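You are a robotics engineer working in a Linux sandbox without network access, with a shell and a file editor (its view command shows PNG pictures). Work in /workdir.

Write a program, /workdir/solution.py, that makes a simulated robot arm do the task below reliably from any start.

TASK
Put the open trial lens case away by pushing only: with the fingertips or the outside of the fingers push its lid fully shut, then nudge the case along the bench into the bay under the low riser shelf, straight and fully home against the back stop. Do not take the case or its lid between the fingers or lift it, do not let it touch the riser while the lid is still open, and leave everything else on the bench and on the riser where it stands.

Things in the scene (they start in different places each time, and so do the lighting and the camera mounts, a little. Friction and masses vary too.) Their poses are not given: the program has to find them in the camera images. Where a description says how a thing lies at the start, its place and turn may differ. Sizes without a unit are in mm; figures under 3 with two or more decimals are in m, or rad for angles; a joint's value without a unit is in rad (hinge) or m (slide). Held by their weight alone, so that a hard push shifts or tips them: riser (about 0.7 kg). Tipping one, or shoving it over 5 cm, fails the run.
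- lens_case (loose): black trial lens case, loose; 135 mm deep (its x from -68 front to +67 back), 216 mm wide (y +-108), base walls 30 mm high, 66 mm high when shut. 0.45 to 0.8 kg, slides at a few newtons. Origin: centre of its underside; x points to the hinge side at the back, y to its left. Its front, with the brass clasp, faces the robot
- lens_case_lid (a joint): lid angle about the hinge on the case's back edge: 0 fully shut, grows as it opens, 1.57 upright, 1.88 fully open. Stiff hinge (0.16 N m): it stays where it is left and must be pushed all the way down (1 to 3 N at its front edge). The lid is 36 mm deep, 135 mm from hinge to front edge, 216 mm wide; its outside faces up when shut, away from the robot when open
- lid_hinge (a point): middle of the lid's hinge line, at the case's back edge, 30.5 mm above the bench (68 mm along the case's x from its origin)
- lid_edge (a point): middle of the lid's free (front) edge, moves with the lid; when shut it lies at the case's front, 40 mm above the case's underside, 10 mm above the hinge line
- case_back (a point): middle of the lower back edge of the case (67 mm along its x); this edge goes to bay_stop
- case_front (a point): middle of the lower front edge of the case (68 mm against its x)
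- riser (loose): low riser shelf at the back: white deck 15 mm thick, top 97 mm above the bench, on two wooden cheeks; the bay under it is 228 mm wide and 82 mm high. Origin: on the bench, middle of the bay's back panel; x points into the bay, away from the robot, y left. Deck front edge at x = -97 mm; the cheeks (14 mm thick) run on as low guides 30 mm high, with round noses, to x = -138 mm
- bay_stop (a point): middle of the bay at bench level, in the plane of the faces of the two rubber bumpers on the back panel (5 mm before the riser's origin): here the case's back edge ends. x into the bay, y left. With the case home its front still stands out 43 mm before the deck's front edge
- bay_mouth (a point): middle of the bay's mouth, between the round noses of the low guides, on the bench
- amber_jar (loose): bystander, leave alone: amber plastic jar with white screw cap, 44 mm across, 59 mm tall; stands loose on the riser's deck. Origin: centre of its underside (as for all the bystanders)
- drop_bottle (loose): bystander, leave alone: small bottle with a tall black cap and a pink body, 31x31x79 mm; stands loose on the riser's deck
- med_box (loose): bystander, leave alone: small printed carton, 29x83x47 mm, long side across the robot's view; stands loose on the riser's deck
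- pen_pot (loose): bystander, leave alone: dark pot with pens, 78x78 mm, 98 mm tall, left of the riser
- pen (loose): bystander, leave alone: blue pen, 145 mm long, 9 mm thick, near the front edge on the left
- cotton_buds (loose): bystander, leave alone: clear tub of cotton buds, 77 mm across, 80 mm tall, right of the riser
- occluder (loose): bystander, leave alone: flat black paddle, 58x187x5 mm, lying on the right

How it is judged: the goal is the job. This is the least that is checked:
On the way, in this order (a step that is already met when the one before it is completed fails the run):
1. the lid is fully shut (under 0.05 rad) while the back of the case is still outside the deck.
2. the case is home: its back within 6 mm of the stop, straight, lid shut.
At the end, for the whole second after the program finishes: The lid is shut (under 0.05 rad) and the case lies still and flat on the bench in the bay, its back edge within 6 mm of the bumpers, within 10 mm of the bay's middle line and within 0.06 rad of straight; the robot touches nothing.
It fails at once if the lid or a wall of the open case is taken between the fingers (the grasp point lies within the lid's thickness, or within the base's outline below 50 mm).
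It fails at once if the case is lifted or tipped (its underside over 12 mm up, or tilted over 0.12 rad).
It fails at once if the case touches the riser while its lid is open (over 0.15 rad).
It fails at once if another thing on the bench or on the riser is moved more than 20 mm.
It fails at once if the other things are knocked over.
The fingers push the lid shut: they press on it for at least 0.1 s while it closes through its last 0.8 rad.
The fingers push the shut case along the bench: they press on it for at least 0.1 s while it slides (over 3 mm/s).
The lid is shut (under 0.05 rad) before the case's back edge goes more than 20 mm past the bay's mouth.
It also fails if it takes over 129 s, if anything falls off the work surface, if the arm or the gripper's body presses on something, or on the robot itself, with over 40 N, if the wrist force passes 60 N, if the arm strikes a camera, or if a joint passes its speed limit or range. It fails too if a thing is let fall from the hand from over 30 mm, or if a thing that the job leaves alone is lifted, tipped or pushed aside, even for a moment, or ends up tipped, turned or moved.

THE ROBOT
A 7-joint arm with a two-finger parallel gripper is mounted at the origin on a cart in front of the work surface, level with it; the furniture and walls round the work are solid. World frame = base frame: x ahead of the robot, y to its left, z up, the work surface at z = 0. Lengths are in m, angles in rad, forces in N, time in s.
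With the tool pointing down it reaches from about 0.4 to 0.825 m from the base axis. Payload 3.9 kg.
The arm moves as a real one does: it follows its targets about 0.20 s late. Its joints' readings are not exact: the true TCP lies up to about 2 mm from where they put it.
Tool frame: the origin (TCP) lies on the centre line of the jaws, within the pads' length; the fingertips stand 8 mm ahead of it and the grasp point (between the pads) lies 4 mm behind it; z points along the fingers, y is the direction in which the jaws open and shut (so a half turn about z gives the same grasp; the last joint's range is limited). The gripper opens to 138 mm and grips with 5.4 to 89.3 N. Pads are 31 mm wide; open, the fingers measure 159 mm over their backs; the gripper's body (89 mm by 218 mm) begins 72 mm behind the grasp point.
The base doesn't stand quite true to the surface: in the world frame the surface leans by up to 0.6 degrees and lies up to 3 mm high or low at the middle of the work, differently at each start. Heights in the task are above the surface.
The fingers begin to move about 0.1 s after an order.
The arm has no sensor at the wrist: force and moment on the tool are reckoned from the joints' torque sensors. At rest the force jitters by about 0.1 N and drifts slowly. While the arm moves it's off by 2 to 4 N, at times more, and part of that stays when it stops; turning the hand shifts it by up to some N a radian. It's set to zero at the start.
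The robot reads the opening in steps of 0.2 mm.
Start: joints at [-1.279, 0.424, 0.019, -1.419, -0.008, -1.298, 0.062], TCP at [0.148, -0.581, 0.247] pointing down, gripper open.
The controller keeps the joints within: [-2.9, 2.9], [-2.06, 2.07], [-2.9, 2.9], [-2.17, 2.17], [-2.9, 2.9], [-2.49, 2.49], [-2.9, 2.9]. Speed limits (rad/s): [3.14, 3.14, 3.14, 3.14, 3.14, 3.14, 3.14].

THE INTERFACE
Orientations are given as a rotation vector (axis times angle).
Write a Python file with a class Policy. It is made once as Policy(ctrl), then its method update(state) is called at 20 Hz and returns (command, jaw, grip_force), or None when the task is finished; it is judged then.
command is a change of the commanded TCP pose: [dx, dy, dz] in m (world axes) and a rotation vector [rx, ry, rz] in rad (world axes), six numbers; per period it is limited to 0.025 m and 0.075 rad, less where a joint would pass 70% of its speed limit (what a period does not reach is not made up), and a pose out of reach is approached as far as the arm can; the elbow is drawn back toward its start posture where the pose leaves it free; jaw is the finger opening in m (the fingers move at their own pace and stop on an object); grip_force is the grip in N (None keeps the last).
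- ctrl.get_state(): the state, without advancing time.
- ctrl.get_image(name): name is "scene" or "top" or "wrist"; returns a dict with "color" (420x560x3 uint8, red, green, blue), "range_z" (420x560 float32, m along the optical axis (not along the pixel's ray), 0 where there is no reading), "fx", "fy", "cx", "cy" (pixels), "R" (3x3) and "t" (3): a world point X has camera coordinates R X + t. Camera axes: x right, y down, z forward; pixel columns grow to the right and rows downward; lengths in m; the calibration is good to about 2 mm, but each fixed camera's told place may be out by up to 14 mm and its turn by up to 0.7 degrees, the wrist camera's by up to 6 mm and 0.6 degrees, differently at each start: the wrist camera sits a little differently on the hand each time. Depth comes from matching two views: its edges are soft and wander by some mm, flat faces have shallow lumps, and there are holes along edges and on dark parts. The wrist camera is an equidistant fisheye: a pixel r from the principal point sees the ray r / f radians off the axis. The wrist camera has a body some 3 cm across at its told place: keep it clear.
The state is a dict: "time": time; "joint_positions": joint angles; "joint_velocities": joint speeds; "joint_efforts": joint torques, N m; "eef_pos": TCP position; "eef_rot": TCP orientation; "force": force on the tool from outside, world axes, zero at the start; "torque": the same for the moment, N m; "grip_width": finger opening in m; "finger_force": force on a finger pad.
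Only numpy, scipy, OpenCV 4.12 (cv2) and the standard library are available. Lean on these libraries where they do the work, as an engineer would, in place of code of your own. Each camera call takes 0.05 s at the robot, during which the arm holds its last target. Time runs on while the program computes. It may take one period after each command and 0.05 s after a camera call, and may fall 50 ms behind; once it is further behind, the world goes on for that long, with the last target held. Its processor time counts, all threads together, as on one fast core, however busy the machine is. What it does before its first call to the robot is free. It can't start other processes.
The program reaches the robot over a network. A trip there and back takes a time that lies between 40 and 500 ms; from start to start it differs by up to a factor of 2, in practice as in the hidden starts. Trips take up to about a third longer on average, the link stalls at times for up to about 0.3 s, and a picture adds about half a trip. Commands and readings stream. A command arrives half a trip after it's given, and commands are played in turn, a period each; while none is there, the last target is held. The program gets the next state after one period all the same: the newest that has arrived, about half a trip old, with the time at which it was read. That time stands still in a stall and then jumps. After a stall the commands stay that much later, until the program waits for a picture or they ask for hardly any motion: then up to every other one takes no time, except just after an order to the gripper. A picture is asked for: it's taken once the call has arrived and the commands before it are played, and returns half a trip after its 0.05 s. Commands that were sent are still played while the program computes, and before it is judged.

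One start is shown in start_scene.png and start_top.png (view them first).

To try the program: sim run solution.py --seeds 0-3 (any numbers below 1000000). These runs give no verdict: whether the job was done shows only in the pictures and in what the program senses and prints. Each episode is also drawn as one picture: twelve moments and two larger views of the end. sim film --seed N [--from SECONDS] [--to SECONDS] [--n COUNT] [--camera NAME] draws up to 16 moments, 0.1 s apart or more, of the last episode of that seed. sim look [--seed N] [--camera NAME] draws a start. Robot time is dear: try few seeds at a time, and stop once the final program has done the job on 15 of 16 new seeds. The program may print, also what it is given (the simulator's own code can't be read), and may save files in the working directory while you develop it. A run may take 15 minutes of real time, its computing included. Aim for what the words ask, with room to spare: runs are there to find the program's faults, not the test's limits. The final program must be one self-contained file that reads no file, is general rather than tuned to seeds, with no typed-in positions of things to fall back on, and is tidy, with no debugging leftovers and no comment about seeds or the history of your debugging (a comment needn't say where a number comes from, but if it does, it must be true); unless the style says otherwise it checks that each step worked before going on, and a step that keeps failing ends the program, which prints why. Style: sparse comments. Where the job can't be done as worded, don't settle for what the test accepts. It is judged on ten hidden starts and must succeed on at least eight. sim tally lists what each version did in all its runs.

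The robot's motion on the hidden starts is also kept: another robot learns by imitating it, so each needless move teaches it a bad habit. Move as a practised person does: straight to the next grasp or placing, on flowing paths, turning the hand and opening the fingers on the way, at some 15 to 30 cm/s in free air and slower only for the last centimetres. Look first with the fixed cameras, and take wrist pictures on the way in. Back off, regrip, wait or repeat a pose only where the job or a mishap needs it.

View /workdir/start_scene.png

View /workdir/start_top.png

```bash
cd /workdir; ls -la; sim --help; sim run --help; sim look --help; sim film --help; nproc; python3 -V; pip list 2>/dev/null
```

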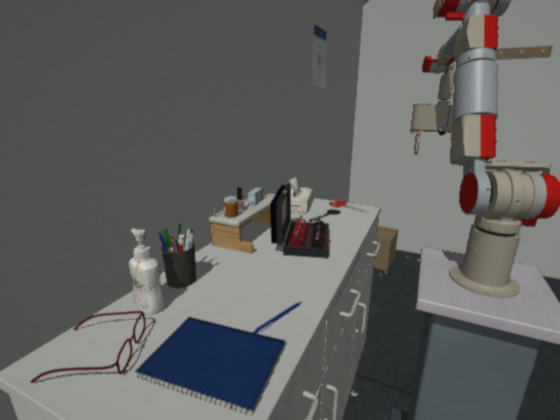

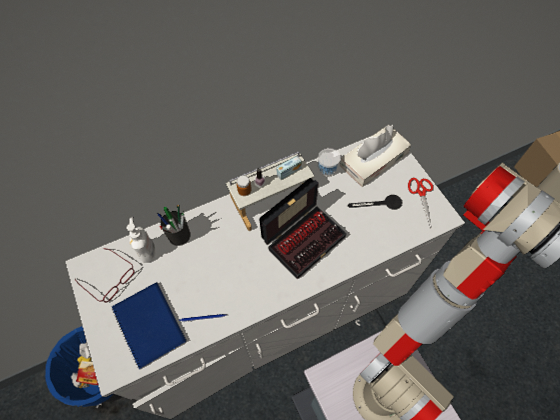

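```text
total 584
drwxr-xr-x  3 agent agent   4096 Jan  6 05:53 .
drwxr-xr-x 23 root  root    4096 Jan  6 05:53 ..
drwxr-xr-x  2 agent agent   4096 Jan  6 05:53 pics
-rw-r--r--  1 agent agent 263745 Jan  1  1970 start_scene.png
-rw-r--r--  1 agent agent 316782 Jan  1  1970 start_top.png
usage: sim [-h] {run,look,film,tally} ...

positional arguments:
  {run,look,film,tally}

options:
  -h, --help            show this help message and exit
usage: sim run [-h] [--seeds SEEDS] [--film] program

positional arguments:
  program

options:
  -h, --help     show this help message and exit
  --seeds SEEDS
  --film
usage: sim look [-h] [--seed SEED] [--camera CAMERA]

options:
  -h, --help       show this help message and exit
  --seed SEED
  --camera CAMERA
usage: sim film [-h] [--seed SEED] [--from START] [--to STOP] [--n N]
                [--camera CAMERA]

options:
  -h, --help       show this help message and exit
  --seed SEED
  --from START
  --to STOP
  --n N
  --camera CAMERA
4
Python 3.13.15
```

```bash
cd /workdir; mkdir -p data; cat > probe.py <<'E'
import numpy as np, pickle, time, os, glob
class Policy:
    def __init__(s, ctrl): s.c=ctrl
    def update(s, st):
        d={'state':st}
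        for n in ('top','scene','wrist'): d[n]=s.c.get_image(n)
        d['top2']=s.c.get_image('top'); d['scene2']=s.c.get_image('scene')
        name='data/p_%d.pkl'%(time.time()*1000)
        pickle.dump(d,open(name,'wb'))
        print(name, st, s.c.get_state()['time'])
        for n in ('top','scene','wrist'):
            im=d[n]; print(n,{k:v for k,v in im.items() if k not in('color','range_z')}, -np.array(im['R']).T@im['t'])
        return None
E
time sim run probe.py --seeds 0-5; ls data pics; python3 -c "import numpy,scipy,cv2;print(numpy.__version__,scipy.__version__)"; python3 -c "import matplotlib"
```

```text
seed 0: ran (3.68 s, 0.27 s of it while the program computed)
  peaks (forces smoothed over 0.04 s; joint_speed as a share of its limit): {'wrist_N': 0.06, 'joint_speed': 0.0}
  printed:
    data/p_1799215862140.pkl {'time': 0.0, 'joint_positions': array([-1.27655243,  0.42435151,  0.02605647, -1.42797309, -0.00336564,
           -1.29743713,  0.06521104]), 'joint_velocities': array([-0.0006855 , -0.00121561, -0.00031775,  0.00061721,  0.00025269,
            0.00066856,  0.00023219]), 'joint_efforts': array([ -0.81908324, -42.01928992,  -1.58173653,  12.17079943,
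            -0.89350884,  -0.05599388,   0.05251209]), 'eef_pos': array([ 0.15392255, -0.5764122 ,  0.24276903]), 'eef_rot': array([-2.47620177,  1.9159514 ,  0.00386686]), 'force': array([0., 0., 0.]), 'torque': array([-0.00319498, -0.00206663, -0.00480576]), 'finger_force': 0.0, 'grip_width': 0.13747499999999999} 2.2417
    top {'fx': 443.63559553325763, 'fy': 443.63559553325763, 'cx': 278.1971720164218, 'cy': 212.30078909857437, 'R': array([[-0.42857159, -0.90350716, -0.00110065],
           [-0.79463775,  0.3775094 , -0.47543401],
           [ 0.42997354, -0.20288289, -0.8797507 ]]), 't': array([0.27384316, 0.50638711, 1.18242581])} [0.01134391 0.29614733 1.28129499]
    scene {'fx': 312.0480398149602, 'fy': 312.0480398149602, 'cx': 283.4930449717808, 'cy': 207.2998737161752, 'R': array([[-0.91918769, -0.39306567, -0.02435915],
           [-0.10754161,  0.31002761, -0.94462569],
           [ 0.37885194, -0.86566868, -0.32724448]]), 't': array([0.49671202, 0.16875125, 0.81653577])} [0.16537319 0.84977234 0.43871307]
    wrist {'fx': 325.19226210127806, 'fy': 325.19226210127806, 'cx': 278.3959627490793, 'cy': 212.13533022299467, 'R': array([[-0.96778292, -0.25169738, -0.00668227],
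           [-0.24348778,  0.92880001,  0.27936401],
           [-0.0641087 ,  0.27199076, -0.96016202]]), 't': array([0.00190621, 0.53691584, 0.58594367])} [ 0.17014133 -0.65757891  0.41261864]
seed 1: ran (3.23 s, 0.2 s of it while the program computed)
  peaks (forces smoothed over 0.04 s; joint_speed as a share of its limit): {'wrist_N': 0.12, 'joint_speed': 0.0}
  printed:
    data/p_1799215862276.pkl {'time': 0.0, 'joint_positions': array([-1.2841256 ,  0.42438023,  0.02587438, -1.42798607, -0.00526243,
           -1.29671084,  0.06594878]), 'joint_velocities': array([-2.63812587e-03, -1.22613474e-03, -9.30710023e-04,  8.26745137e-04,
           -1.40846716e-03,  1.50846562e-05,  2.38487223e-04]), 'joint_efforts': array([  0.2298236 , -42.08900119,  -1.33317524,  12.17880786,
            -0.84063723,  -0.09868004,   0.05371967]), 'eef_pos': array([ 0.14895168, -0.57800997,  0.24282281]), 'eef_rot': array([-2.47009079,  1.92698776,  0.00459465]), 'force': array([0., 0., 0.]), 'torque': array([ 0.00474238, -0.01085034,  0.00321018]), 'finger_force': 0.0, 'grip_width': 0.13747499999999999} 1.8333
    top {'fx': 443.63559553325763, 'fy': 443.63559553325763, 'cx': 278.1971720164218, 'cy': 212.30078909857437, 'R': array([[-0.47533348, -0.87974067, -0.01069788],
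           [-0.7817363 ,  0.42789707, -0.45364354],
           [ 0.40366626, -0.20726904, -0.89111901]]), 't': array([0.27972486, 0.45854773, 1.18890739])} [0.01150419 0.2962978  1.27046766]
    scene {'fx': 312.0480398149602, 'fy': 312.0480398149602, 'cx': 283.4930449717808, 'cy': 207.2998737161752, 'R': array([[-0.90128716, -0.43322091,  0.00104371],
           [-0.1440521 ,  0.29741692, -0.94381787],
           [ 0.40857122, -0.85080128, -0.33046443]]), 't': array([0.54768612, 0.17223254, 0.80760612])} [0.18846831 0.87315653 0.42886962]
    wrist {'fx': 325.19226210127806, 'fy': 325.19226210127806, 'cx': 278.3959627490793, 'cy': 212.13533022299467, 'R': array([[-0.96977309, -0.24396033, -0.00484817],
           [-0.23561408,  0.93105926,  0.27859409],
           [-0.06345197,  0.27131535, -0.9603967 ]]), 't': array([0.00103151, 0.53748434, 0.58570856])} [ 0.16480357 -0.65908985  0.41277761]
seed 2: ran (4.42 s, 0.17 s of it while the program computed)
  peaks (forces smoothed over 0.04 s; joint_speed as a share of its limit): {'wrist_N': 0.14, 'joint_speed': 0.0}
  printed:
    data/p_1799215862367.pkl {'time': 0.0, 'joint_positions': array([-1.27465615,  0.42437287,  0.02619635, -1.42801974, -0.00528714,
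           -1.29977096,  0.05951027]), 'joint_velocities': array([-0.00208926, -0.00077198, -0.00119792, -0.00067159, -0.0019769 ,
           -0.00095811, -0.00038178]), 'joint_efforts': array([-1.75417149e-01, -4.19570768e+01, -1.04321091e+00,  1.22187147e+01,
           -9.39931228e-01, -4.18692515e-03, -7.34444585e-03]), 'eef_pos': array([ 0.15425611, -0.57556329,  0.24281279]), 'eef_rot': array([-2.48419014,  1.90578662,  0.00851691]), 'force': array([0., 0., 0.]), 'torque': array([ 0.00119435,  0.00623101, -0.00339364]), 'finger_force': 0.0, 'grip_width': 0.13747499999999999} 2.9
    top {'fx': 443.63559553325763, 'fy': 443.63559553325763, 'cx': 278.1971720164218, 'cy': 212.30078909857437, 'R': array([[-0.44879218, -0.89327759, -0.02531254],
           [-0.78403442,  0.40718298, -0.46849979],
           [ 0.4288072 , -0.19041314, -0.88310091]]), 't': array([0.27525409, 0.49265517, 1.20752351])} [-0.00800428  0.27520585  1.30414134]
    scene {'fx': 312.0480398149602, 'fy': 312.0480398149602, 'cx': 283.4930449717808, 'cy': 207.2998737161752, 'R': array([[-0.90688597, -0.42135871, -0.00383096],
           [-0.13982574,  0.30949701, -0.94056385],
           [ 0.39750044, -0.8524485 , -0.33959529]]), 't': array([0.50473162, 0.167827  , 0.81483417])} [0.15730362 0.85533527 0.43649947]
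    wrist {'fx': 325.19226210127806, 'fy': 325.19226210127806, 'cx': 278.3959627490793, 'cy': 212.13533022299467, 'R': array([[-0.96569905, -0.2596188 , -0.00484066],
           [-0.25043123,  0.92627365,  0.28160491],
           [-0.06862615,  0.27315784, -0.95951824]]), 't': array([-0.00288864,  0.5352378 ,  0.58698575])} [ 0.17153328 -0.65686638  0.41248395]
seed 3: ran (3.44 s, 0.12 s of it while the program computed)
  peaks (forces smoothed over 0.04 s; joint_speed as a share of its limit): {'wrist_N': 0.54, 'joint_speed': 0.01}
  printed:
    data/p_1799215862255.pkl {'time': 0.0, 'joint_positions': array([-1.27455292,  0.42436305,  0.02610727, -1.41978323, -0.0053095 ,
           -1.2959877 ,  0.06486156]), 'joint_velocities': array([ 0.00867691, -0.00153113,  0.00880472,  0.00085713,  0.00412452,
           -0.00106059, -0.00311133]), 'joint_efforts': array([-1.08801163e+00, -4.22551432e+01, -1.79751608e+00,  1.94245299e+01,
           -9.34141995e-01, -3.20596434e-02,  5.92959128e-02]), 'eef_pos': array([ 0.15578357, -0.58025534,  0.24602235]), 'eef_rot': array([-2.48441305,  1.9166342 , -0.00701629]), 'force': array([0., 0., 0.]), 'torque': array([-0.00315626, -0.00438777, -0.00670966]), 'finger_force': 0.0, 'grip_width': 0.13747499999999999} 2.025
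    top {'fx': 443.63559553325763, 'fy': 443.63559553325763, 'cx': 278.1971720164218, 'cy': 212.30078909857437, 'R': array([[-0.4340465 , -0.90088104, -0.00412207],
           [-0.79374158,  0.38458269, -0.47124352],
           [ 0.42611963, -0.20126974, -0.88199351]]), 't': array([0.25626885, 0.49661825, 1.19602726])} [-0.00423155  0.28060107  1.28997277]
    scene {'fx': 312.0480398149602, 'fy': 312.0480398149602, 'cx': 283.4930449717808, 'cy': 207.2998737161752, 'R': array([[-0.90260576, -0.43033283,  0.01079335],
           [-0.14462097,  0.27952983, -0.94918273],
           [ 0.40544743, -0.85829874, -0.31454039]]), 't': array([0.51972106, 0.19163263, 0.81614215])} [0.16591458 0.87057978 0.43299452]
    wrist {'fx': 325.19226210127806, 'fy': 325.19226210127806, 'cx': 278.3959627490793, 'cy': 212.13533022299467, 'R': array([[-0.9670929 , -0.25436456, -0.00547657],
           [-0.24636354,  0.93086395,  0.26980978],
           [-0.06353211,  0.26228035, -0.96289807]]), 't': array([0.00076359, 0.54409001, 0.58530636])} [ 0.17196815 -0.6597939   0.41679374]
seed 4: ran (4.17 s)
  peaks (forces smoothed over 0.04 s; joint_speed as a share of its limit): {'wrist_N': 2.78, 'joint_speed': 0.02}
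  printed:
    data/p_1799215876792.pkl {'time': 0.0, 'joint_positions': array([-1.28390883,  0.4334582 ,  0.02598105, -1.42752711, -0.00545065,
           -1.294714  ,  0.06473915]), 'joint_velocities': array([ 0.0021016 , -0.03300578, -0.00492749,  0.03975144, -0.01691425,
           -0.02087184,  0.00097254]), 'joint_efforts': array([ 1.66363873e-01, -2.82720490e+01, -1.54287981e+00,  1.20787587e+01,
           -8.38900870e-01, -5.71228358e-02, -7.15788120e-03]), 'eef_pos': array([ 0.14936011, -0.57887809,  0.23757652]), 'eef_rot': array([-2.46856152,  1.92273489,  0.01306622]), 'force': array([0., 0., 0.]), 'torque': array([ 0.01246264, -0.00895119,  0.01338345]), 'finger_force': 0.0, 'grip_width': 0.13747499999999999} 2.7
    top {'fx': 443.63559553325763, 'fy': 443.63559553325763, 'cx': 278.1971720164218, 'cy': 212.30078909857437, 'R': array([[-0.46484673, -0.88535354, -0.00816212],
           [-0.77668386,  0.41218181, -0.47630698],
           [ 0.42506435, -0.21507035, -0.87924117]]), 't': array([0.2770854 , 0.49049275, 1.17044606])} [0.01224515 0.2948746  1.2649911 ]
    scene {'fx': 312.0480398149602, 'fy': 312.0480398149602, 'cx': 283.4930449717808, 'cy': 207.2998737161752, 'R': array([[-0.90593468, -0.42305866,  0.01742754],
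           [-0.15857579,  0.30083404, -0.94040023],
           [ 0.39260167, -0.85470477, -0.33962286]]), 't': array([0.52648462, 0.1948163 , 0.83876519])} [0.17855321 0.88102312 0.45889379]
    wrist {'fx': 325.19226210127806, 'fy': 325.19226210127806, 'cx': 278.3959627490793, 'cy': 212.13533022299467, 'R': array([[-0.9694519 , -0.2452393 , -0.00455077],
           [-0.23633108,  0.92894917,  0.284958  ],
           [-0.06565547,  0.27732856, -0.9585292 ]]), 't': array([2.32077621e-04, 5.37429922e-01, 5.83956546e-01])} [ 0.16557632 -0.66113599  0.4065955 ]
seed 5: ran (3.68 s)
  peaks (forces smoothed over 0.04 s; joint_speed as a share of its limit): {'wrist_N': 0.04, 'joint_speed': 0.0}
  printed:
    data/p_1799215875791.pkl {'time': 0.0, 'joint_positions': array([-1.27542266,  0.4243429 ,  0.02615661, -1.42804556, -0.00339365,
           -1.29713784,  0.06513171]), 'joint_velocities': array([-5.50080762e-04, -1.66876522e-03, -4.34034555e-05, -4.79436662e-04,
            4.47973008e-04, -2.36288577e-03,  1.92148180e-06]), 'joint_efforts': array([ -0.83102363, -41.92702322,  -0.95752601,  12.13346932,
            -0.89823561,  -0.05463588,   0.07121545]), 'eef_pos': array([ 0.1546408 , -0.57629697,  0.24274281]), 'eef_rot': array([-2.47755059,  1.9144067 ,  0.00355717]), 'force': array([0., 0., 0.]), 'torque': array([-0.00105324,  0.00281918,  0.00451917]), 'finger_force': 0.0, 'grip_width': 0.13747499999999999} 2.2417
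    top {'fx': 443.63559553325763, 'fy': 443.63559553325763, 'cx': 278.1971720164218, 'cy': 212.30078909857437, 'R': array([[-0.44280295, -0.89649817, -0.01471655],
           [-0.78354191,  0.39488584, -0.47971579],
           [ 0.43587569, -0.20088853, -0.87730051]]), 't': array([0.26233286, 0.49555538, 1.19860517])} [-0.01799268  0.28027917  1.2931233 ]
    scene {'fx': 312.0480398149602, 'fy': 312.0480398149602, 'cx': 283.4930449717808, 'cy': 207.2998737161752, 'R': array([[-0.89855604, -0.43870032, -0.01179244],
           [-0.12021544,  0.27189312, -0.95478918],
           [ 0.42207261, -0.85651396, -0.29704976]]), 't': array([0.54995712, 0.19777145, 0.80992198])} [0.17609659 0.88120315 0.4359025 ]
    wrist {'fx': 325.19226210127806, 'fy': 325.19226210127806, 'cx': 278.3959627490793, 'cy': 212.13533022299467, 'R': array([[-0.96747708, -0.25286942, -0.00672049],
           [-0.24464079,  0.92857679,  0.27909861],
           [-0.06433502,  0.27166561, -0.96023893]]), 't': array([0.00192376, 0.53712958, 0.58582019])} [ 0.17095375 -0.6574268   0.41262816]
6 run
data:
p_1799215862140.pkl
p_1799215862255.pkl
p_1799215862276.pkl
p_1799215862367.pkl
p_1799215875791.pkl
p_1799215876792.pkl

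pics:
2.3.5 1.16.1

real	0m37.745s
user	0m0.035s
sys	0m0.026s
Traceback (most recent call last):
  File "<string>", line 1, in <module>
    import matplotlib
ModuleNotFoundError: No module named 'matplotlib'
```

```bash
cd /workdir/data; mv p_1799215862140.pkl s0.pkl; mv p_1799215862276.pkl s1.pkl; mv p_1799215862367.pkl s2.pkl; mv p_1799215862255.pkl s3.pkl; mv p_1799215876792.pkl s4.pkl; mv p_1799215875791.pkl s5.pkl; cd ..
cat > viz.py <<'E'
import numpy as np, cv2, pickle
def cloud(im, fish=False):
    z=im['range_z']; v,u=np.mgrid[:420,:560]
    x=(u-im['cx'])/im['fx']; y=(v-im['cy'])/im['fy']
    if fish:
        r=np.hypot(x,y)+1e-9; k=np.tan(r)/r; x=x*k;y=y*k
    P=np.stack([x*z,y*z,z],-1)
    return (P-im['t'])@im['R'], z>0
def ortho(P,C,xr=(.35,.95),yr=(-.35,.35),s=1000,zr=(-.01,.18),r=1):
    H=int((xr[1]-xr[0])*s);W=int((yr[1]-yr[0])*s)
    a=np.zeros((H,W,3),np.uint8)+np.uint8([60,0,60]);b=a.copy()
    o=np.argsort(P[:,2]);P=P[o];C=C[o]
    h=cv2.applyColorMap(np.clip((P[:,2]-zr[0])/(zr[1]-zr[0])*255,0,255).astype(np.uint8)[:,None],cv2.COLORMAP_TURBO)[:,0]
    i=((xr[1]-P[:,0])*s).astype(int);j=((yr[1]-P[:,1])*s).astype(int)
    m=(i>=0)&(i<H)&(j>=0)&(j<W)&(P[:,2]>-.05)&(P[:,2]<.25)
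    for ii,jj,c,hh in zip(i[m],j[m],C[m],h[m]):
        a[max(ii-r,0):ii+r+1,max(jj-r,0):jj+r+1]=c[::-1];b[max(ii-r,0):ii+r+1,max(jj-r,0):jj+r+1]=hh
    return a,b
E
cat > v1.py <<'E'
from viz import *
rows=[];crops=[]
for s in range(6):
    d=pickle.load(open(f'data/s{s}.pkl','rb'))
    r=[]
    for n in('top','scene'):
        P,m=cloud(d[n]); r+=ortho(P[m],d[n]['color'][m])
    cv2.imwrite(f'o{s}.png',np.vstack([np.hstack(r[:2]),np.hstack(r[2:])]))
    crops.append(np.hstack([cv2.resize(d['top']['color'][120:300,190:390,::-1],None,fx=3,fy=3,interpolation=cv2.INTER_CUBIC)]))
    rows.append(cv2.resize(d['scene']['color'][160:280,180:380,::-1],None,fx=3,fy=3,interpolation=cv2.INTER_CUBIC))
cv2.imwrite('c.png',np.vstack([np.hstack(crops[:3]),np.hstack(rows[:3]),np.hstack(crops[3:]),np.hstack(rows[3:])]))
cv2.imwrite('w.png',d['wrist']['color'][...,::-1])
E
python3 v1.py
```

View /workdir/c.png

View /workdir/o0.png

View /workdir/w.png

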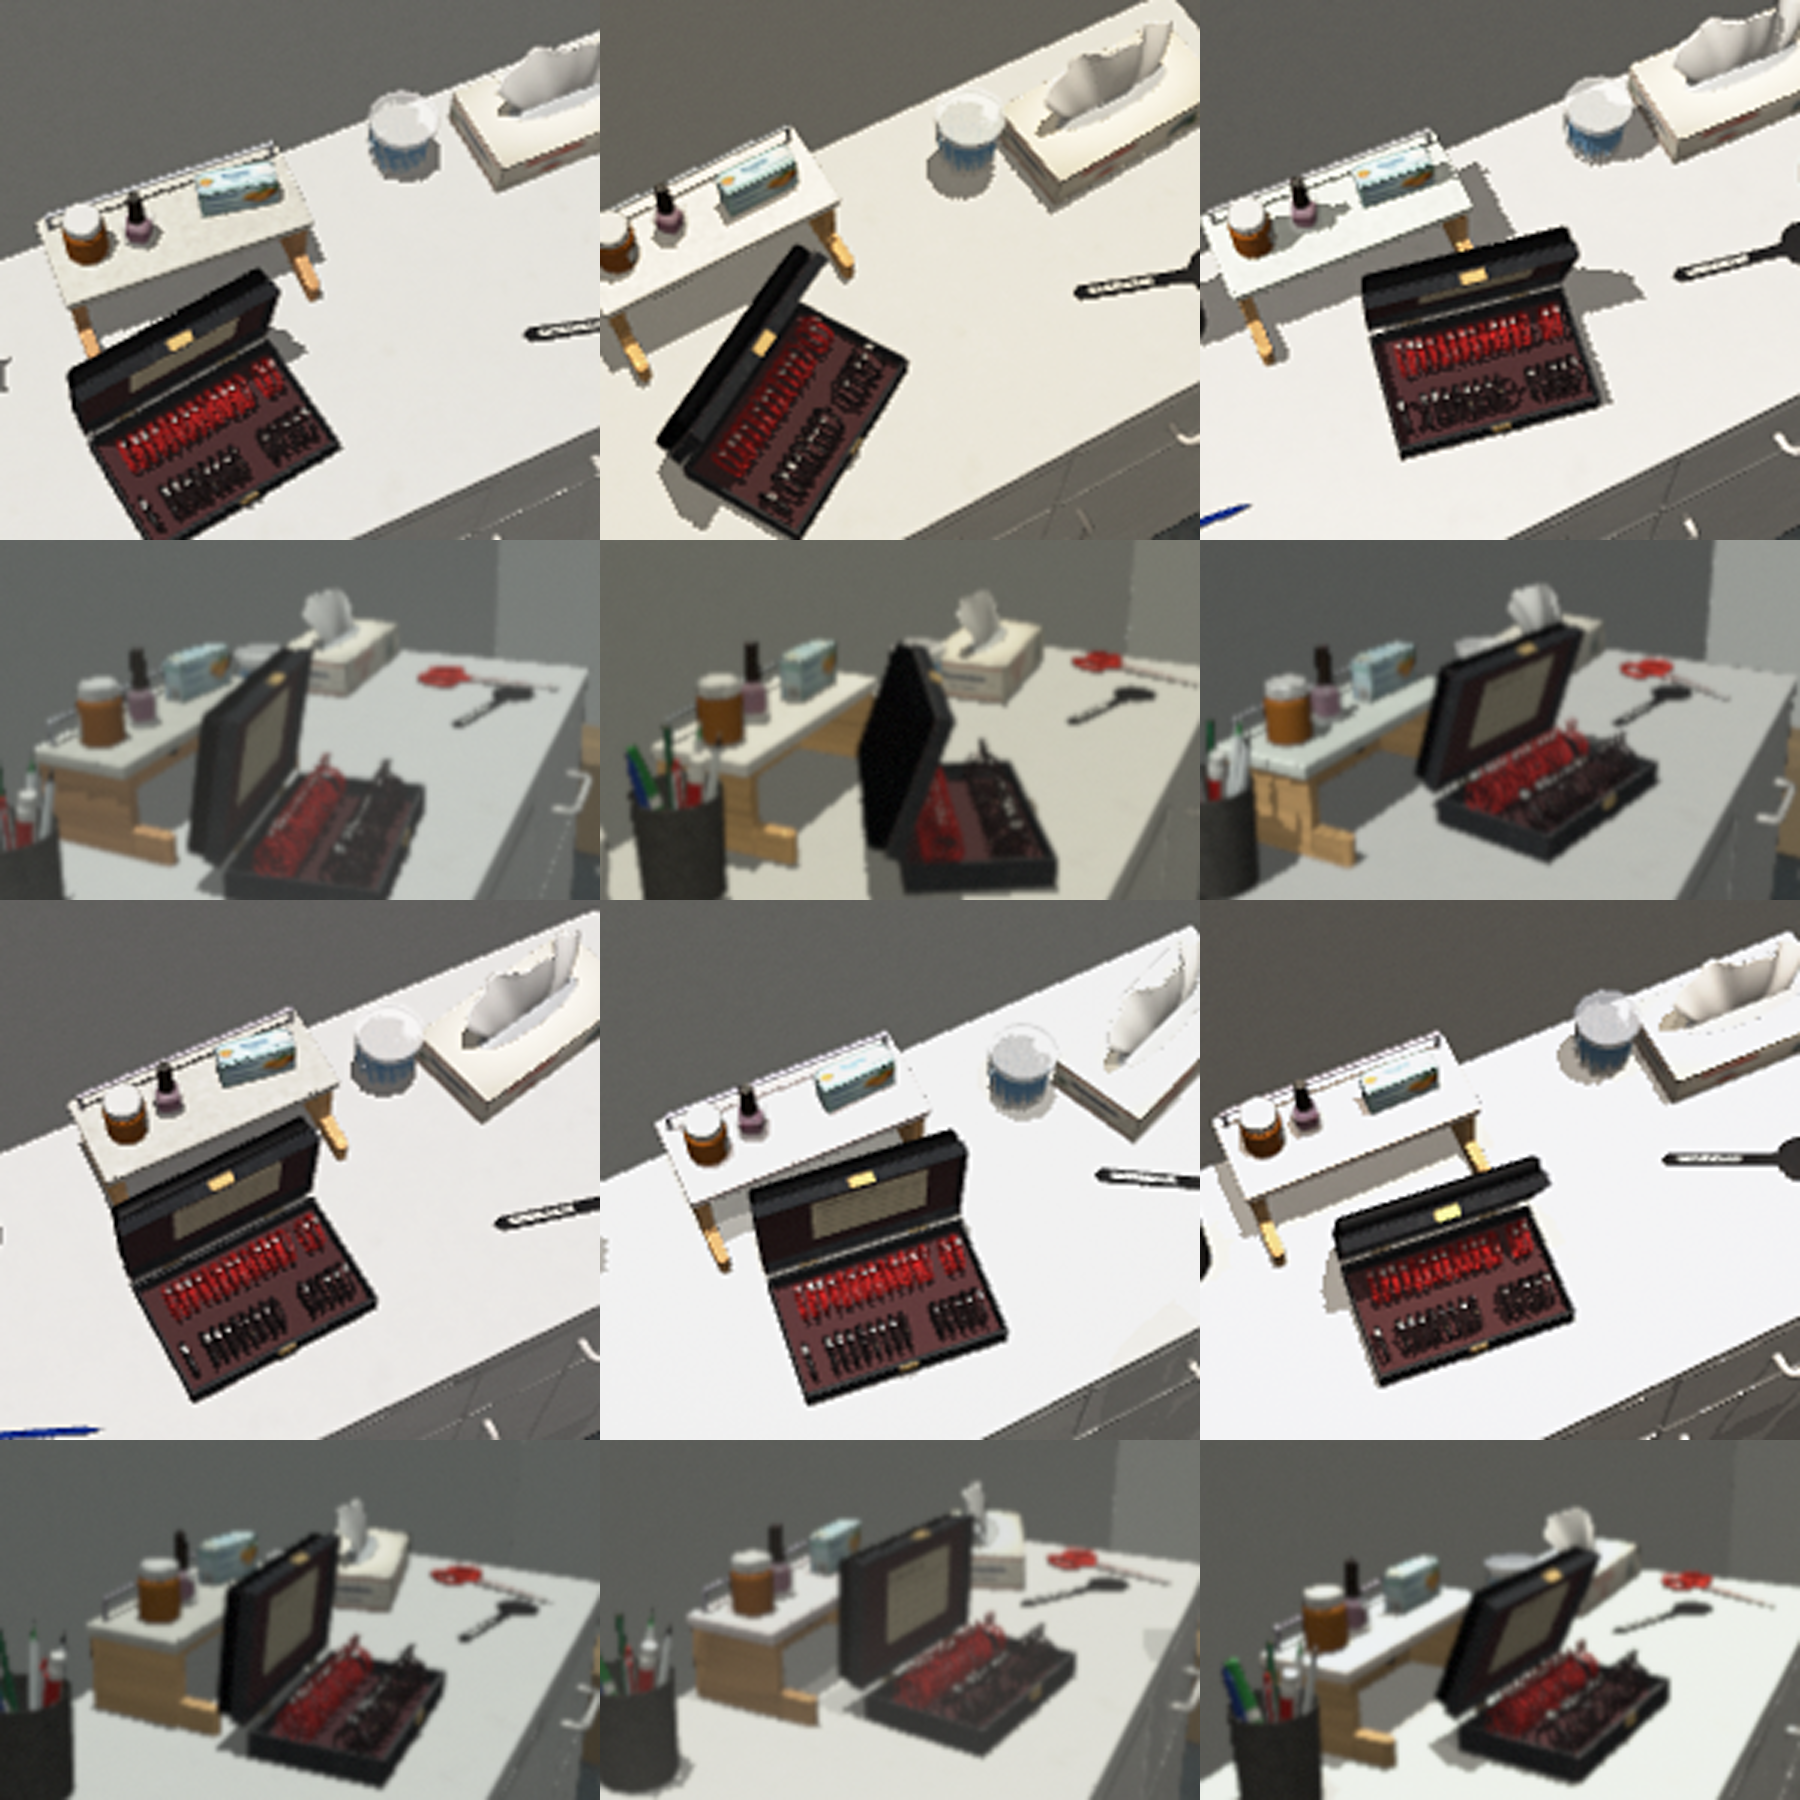

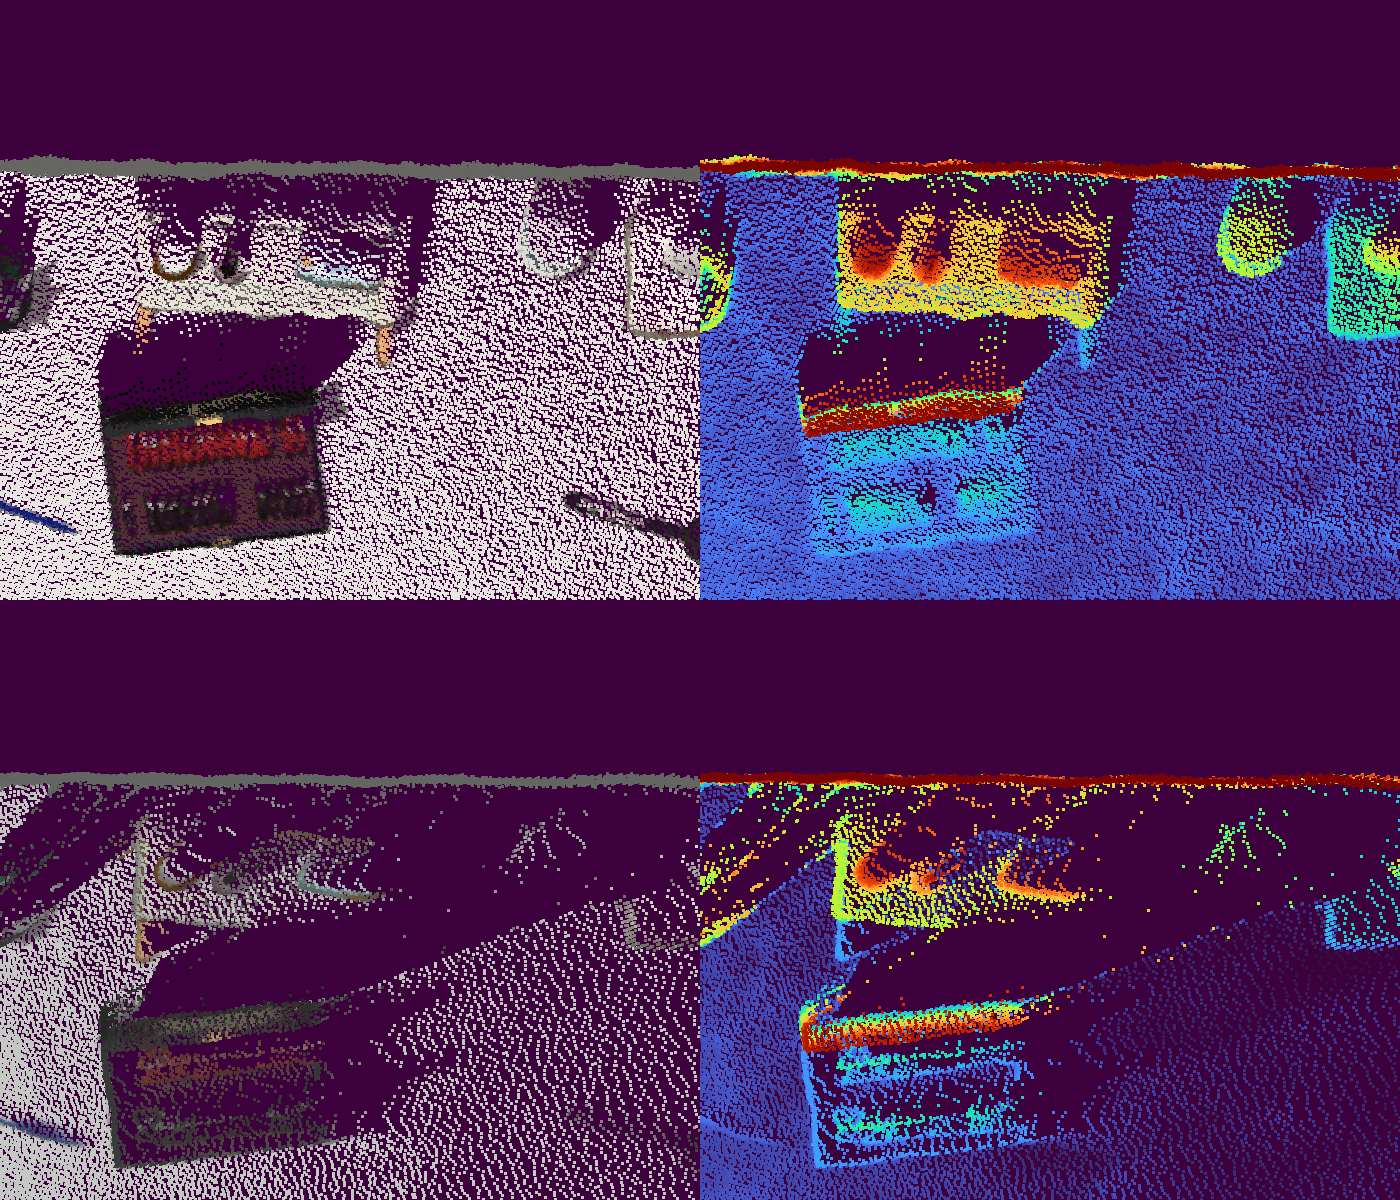

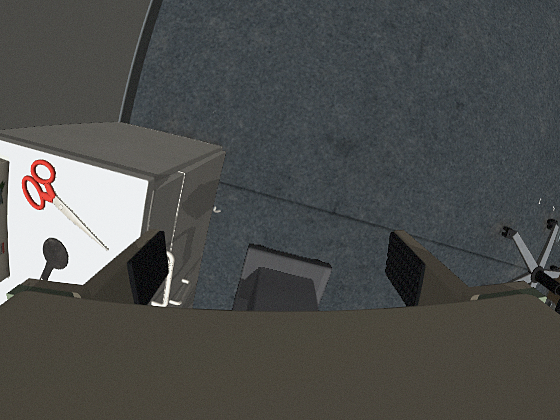

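```bash
cd /workdir; cat > v2.py <<'E'
from viz import *
from scipy.spatial.transform import Rotation as Ro
A=[];B=[]
for s in range(6):
    d=pickle.load(open(f'data/s{s}.pkl','rb'))
    P,m=cloud(d['top']); a,b=ortho(P[m],d['top']['color'][m],xr=(.3,.8),yr=(-.25,.35))
    for x in (.4,.5,.6,.7): cv2.line(a,(0,int((.8-x)*1000)),(15,int((.8-x)*1000)),(0,0,255),2)
    A.append(a);B.append(b)
    w=d['wrist'];st=d['state'];Rt=Ro.from_rotvec(st['eef_rot']).as_matrix()
    print(Rt.T@(-w['R'].T@w['t']-st['eef_pos']))
print(Rt); print(Rt.T@w['R'].T)
cv2.imwrite('c.png',np.vstack([np.hstack(A[:3]),np.hstack(B[:3]),np.hstack(A[3:]),np.hstack(B[3:])]))
E
python3 v2.py; ls pics; sim film --seed 0 --n 2
```

View /workdir/c.png

```text
[ 0.08119155  0.00349204 -0.17057465]
[ 0.08118906  0.00348397 -0.17060498]
[ 0.08117455  0.0035076  -0.17057369]
[ 0.08125181  0.003554   -0.17069476]
[ 0.08129855  0.00360536 -0.17021836]
[ 0.08121332  0.00349435 -0.17059127]
[[ 0.25231463 -0.96763397  0.00467263]
 [-0.96760992 -0.25226121  0.00976324]
 [-0.00826852 -0.00698469 -0.99994142]]
[[ 6.25908094e-04 -9.62534295e-01 -2.71159252e-01]
 [ 9.99999768e-01  5.29408285e-04  4.29025812e-04]
 [-2.69398103e-04 -2.71159458e-01  9.62534402e-01]]
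picture: /workdir/pics/part_0_0.png
```

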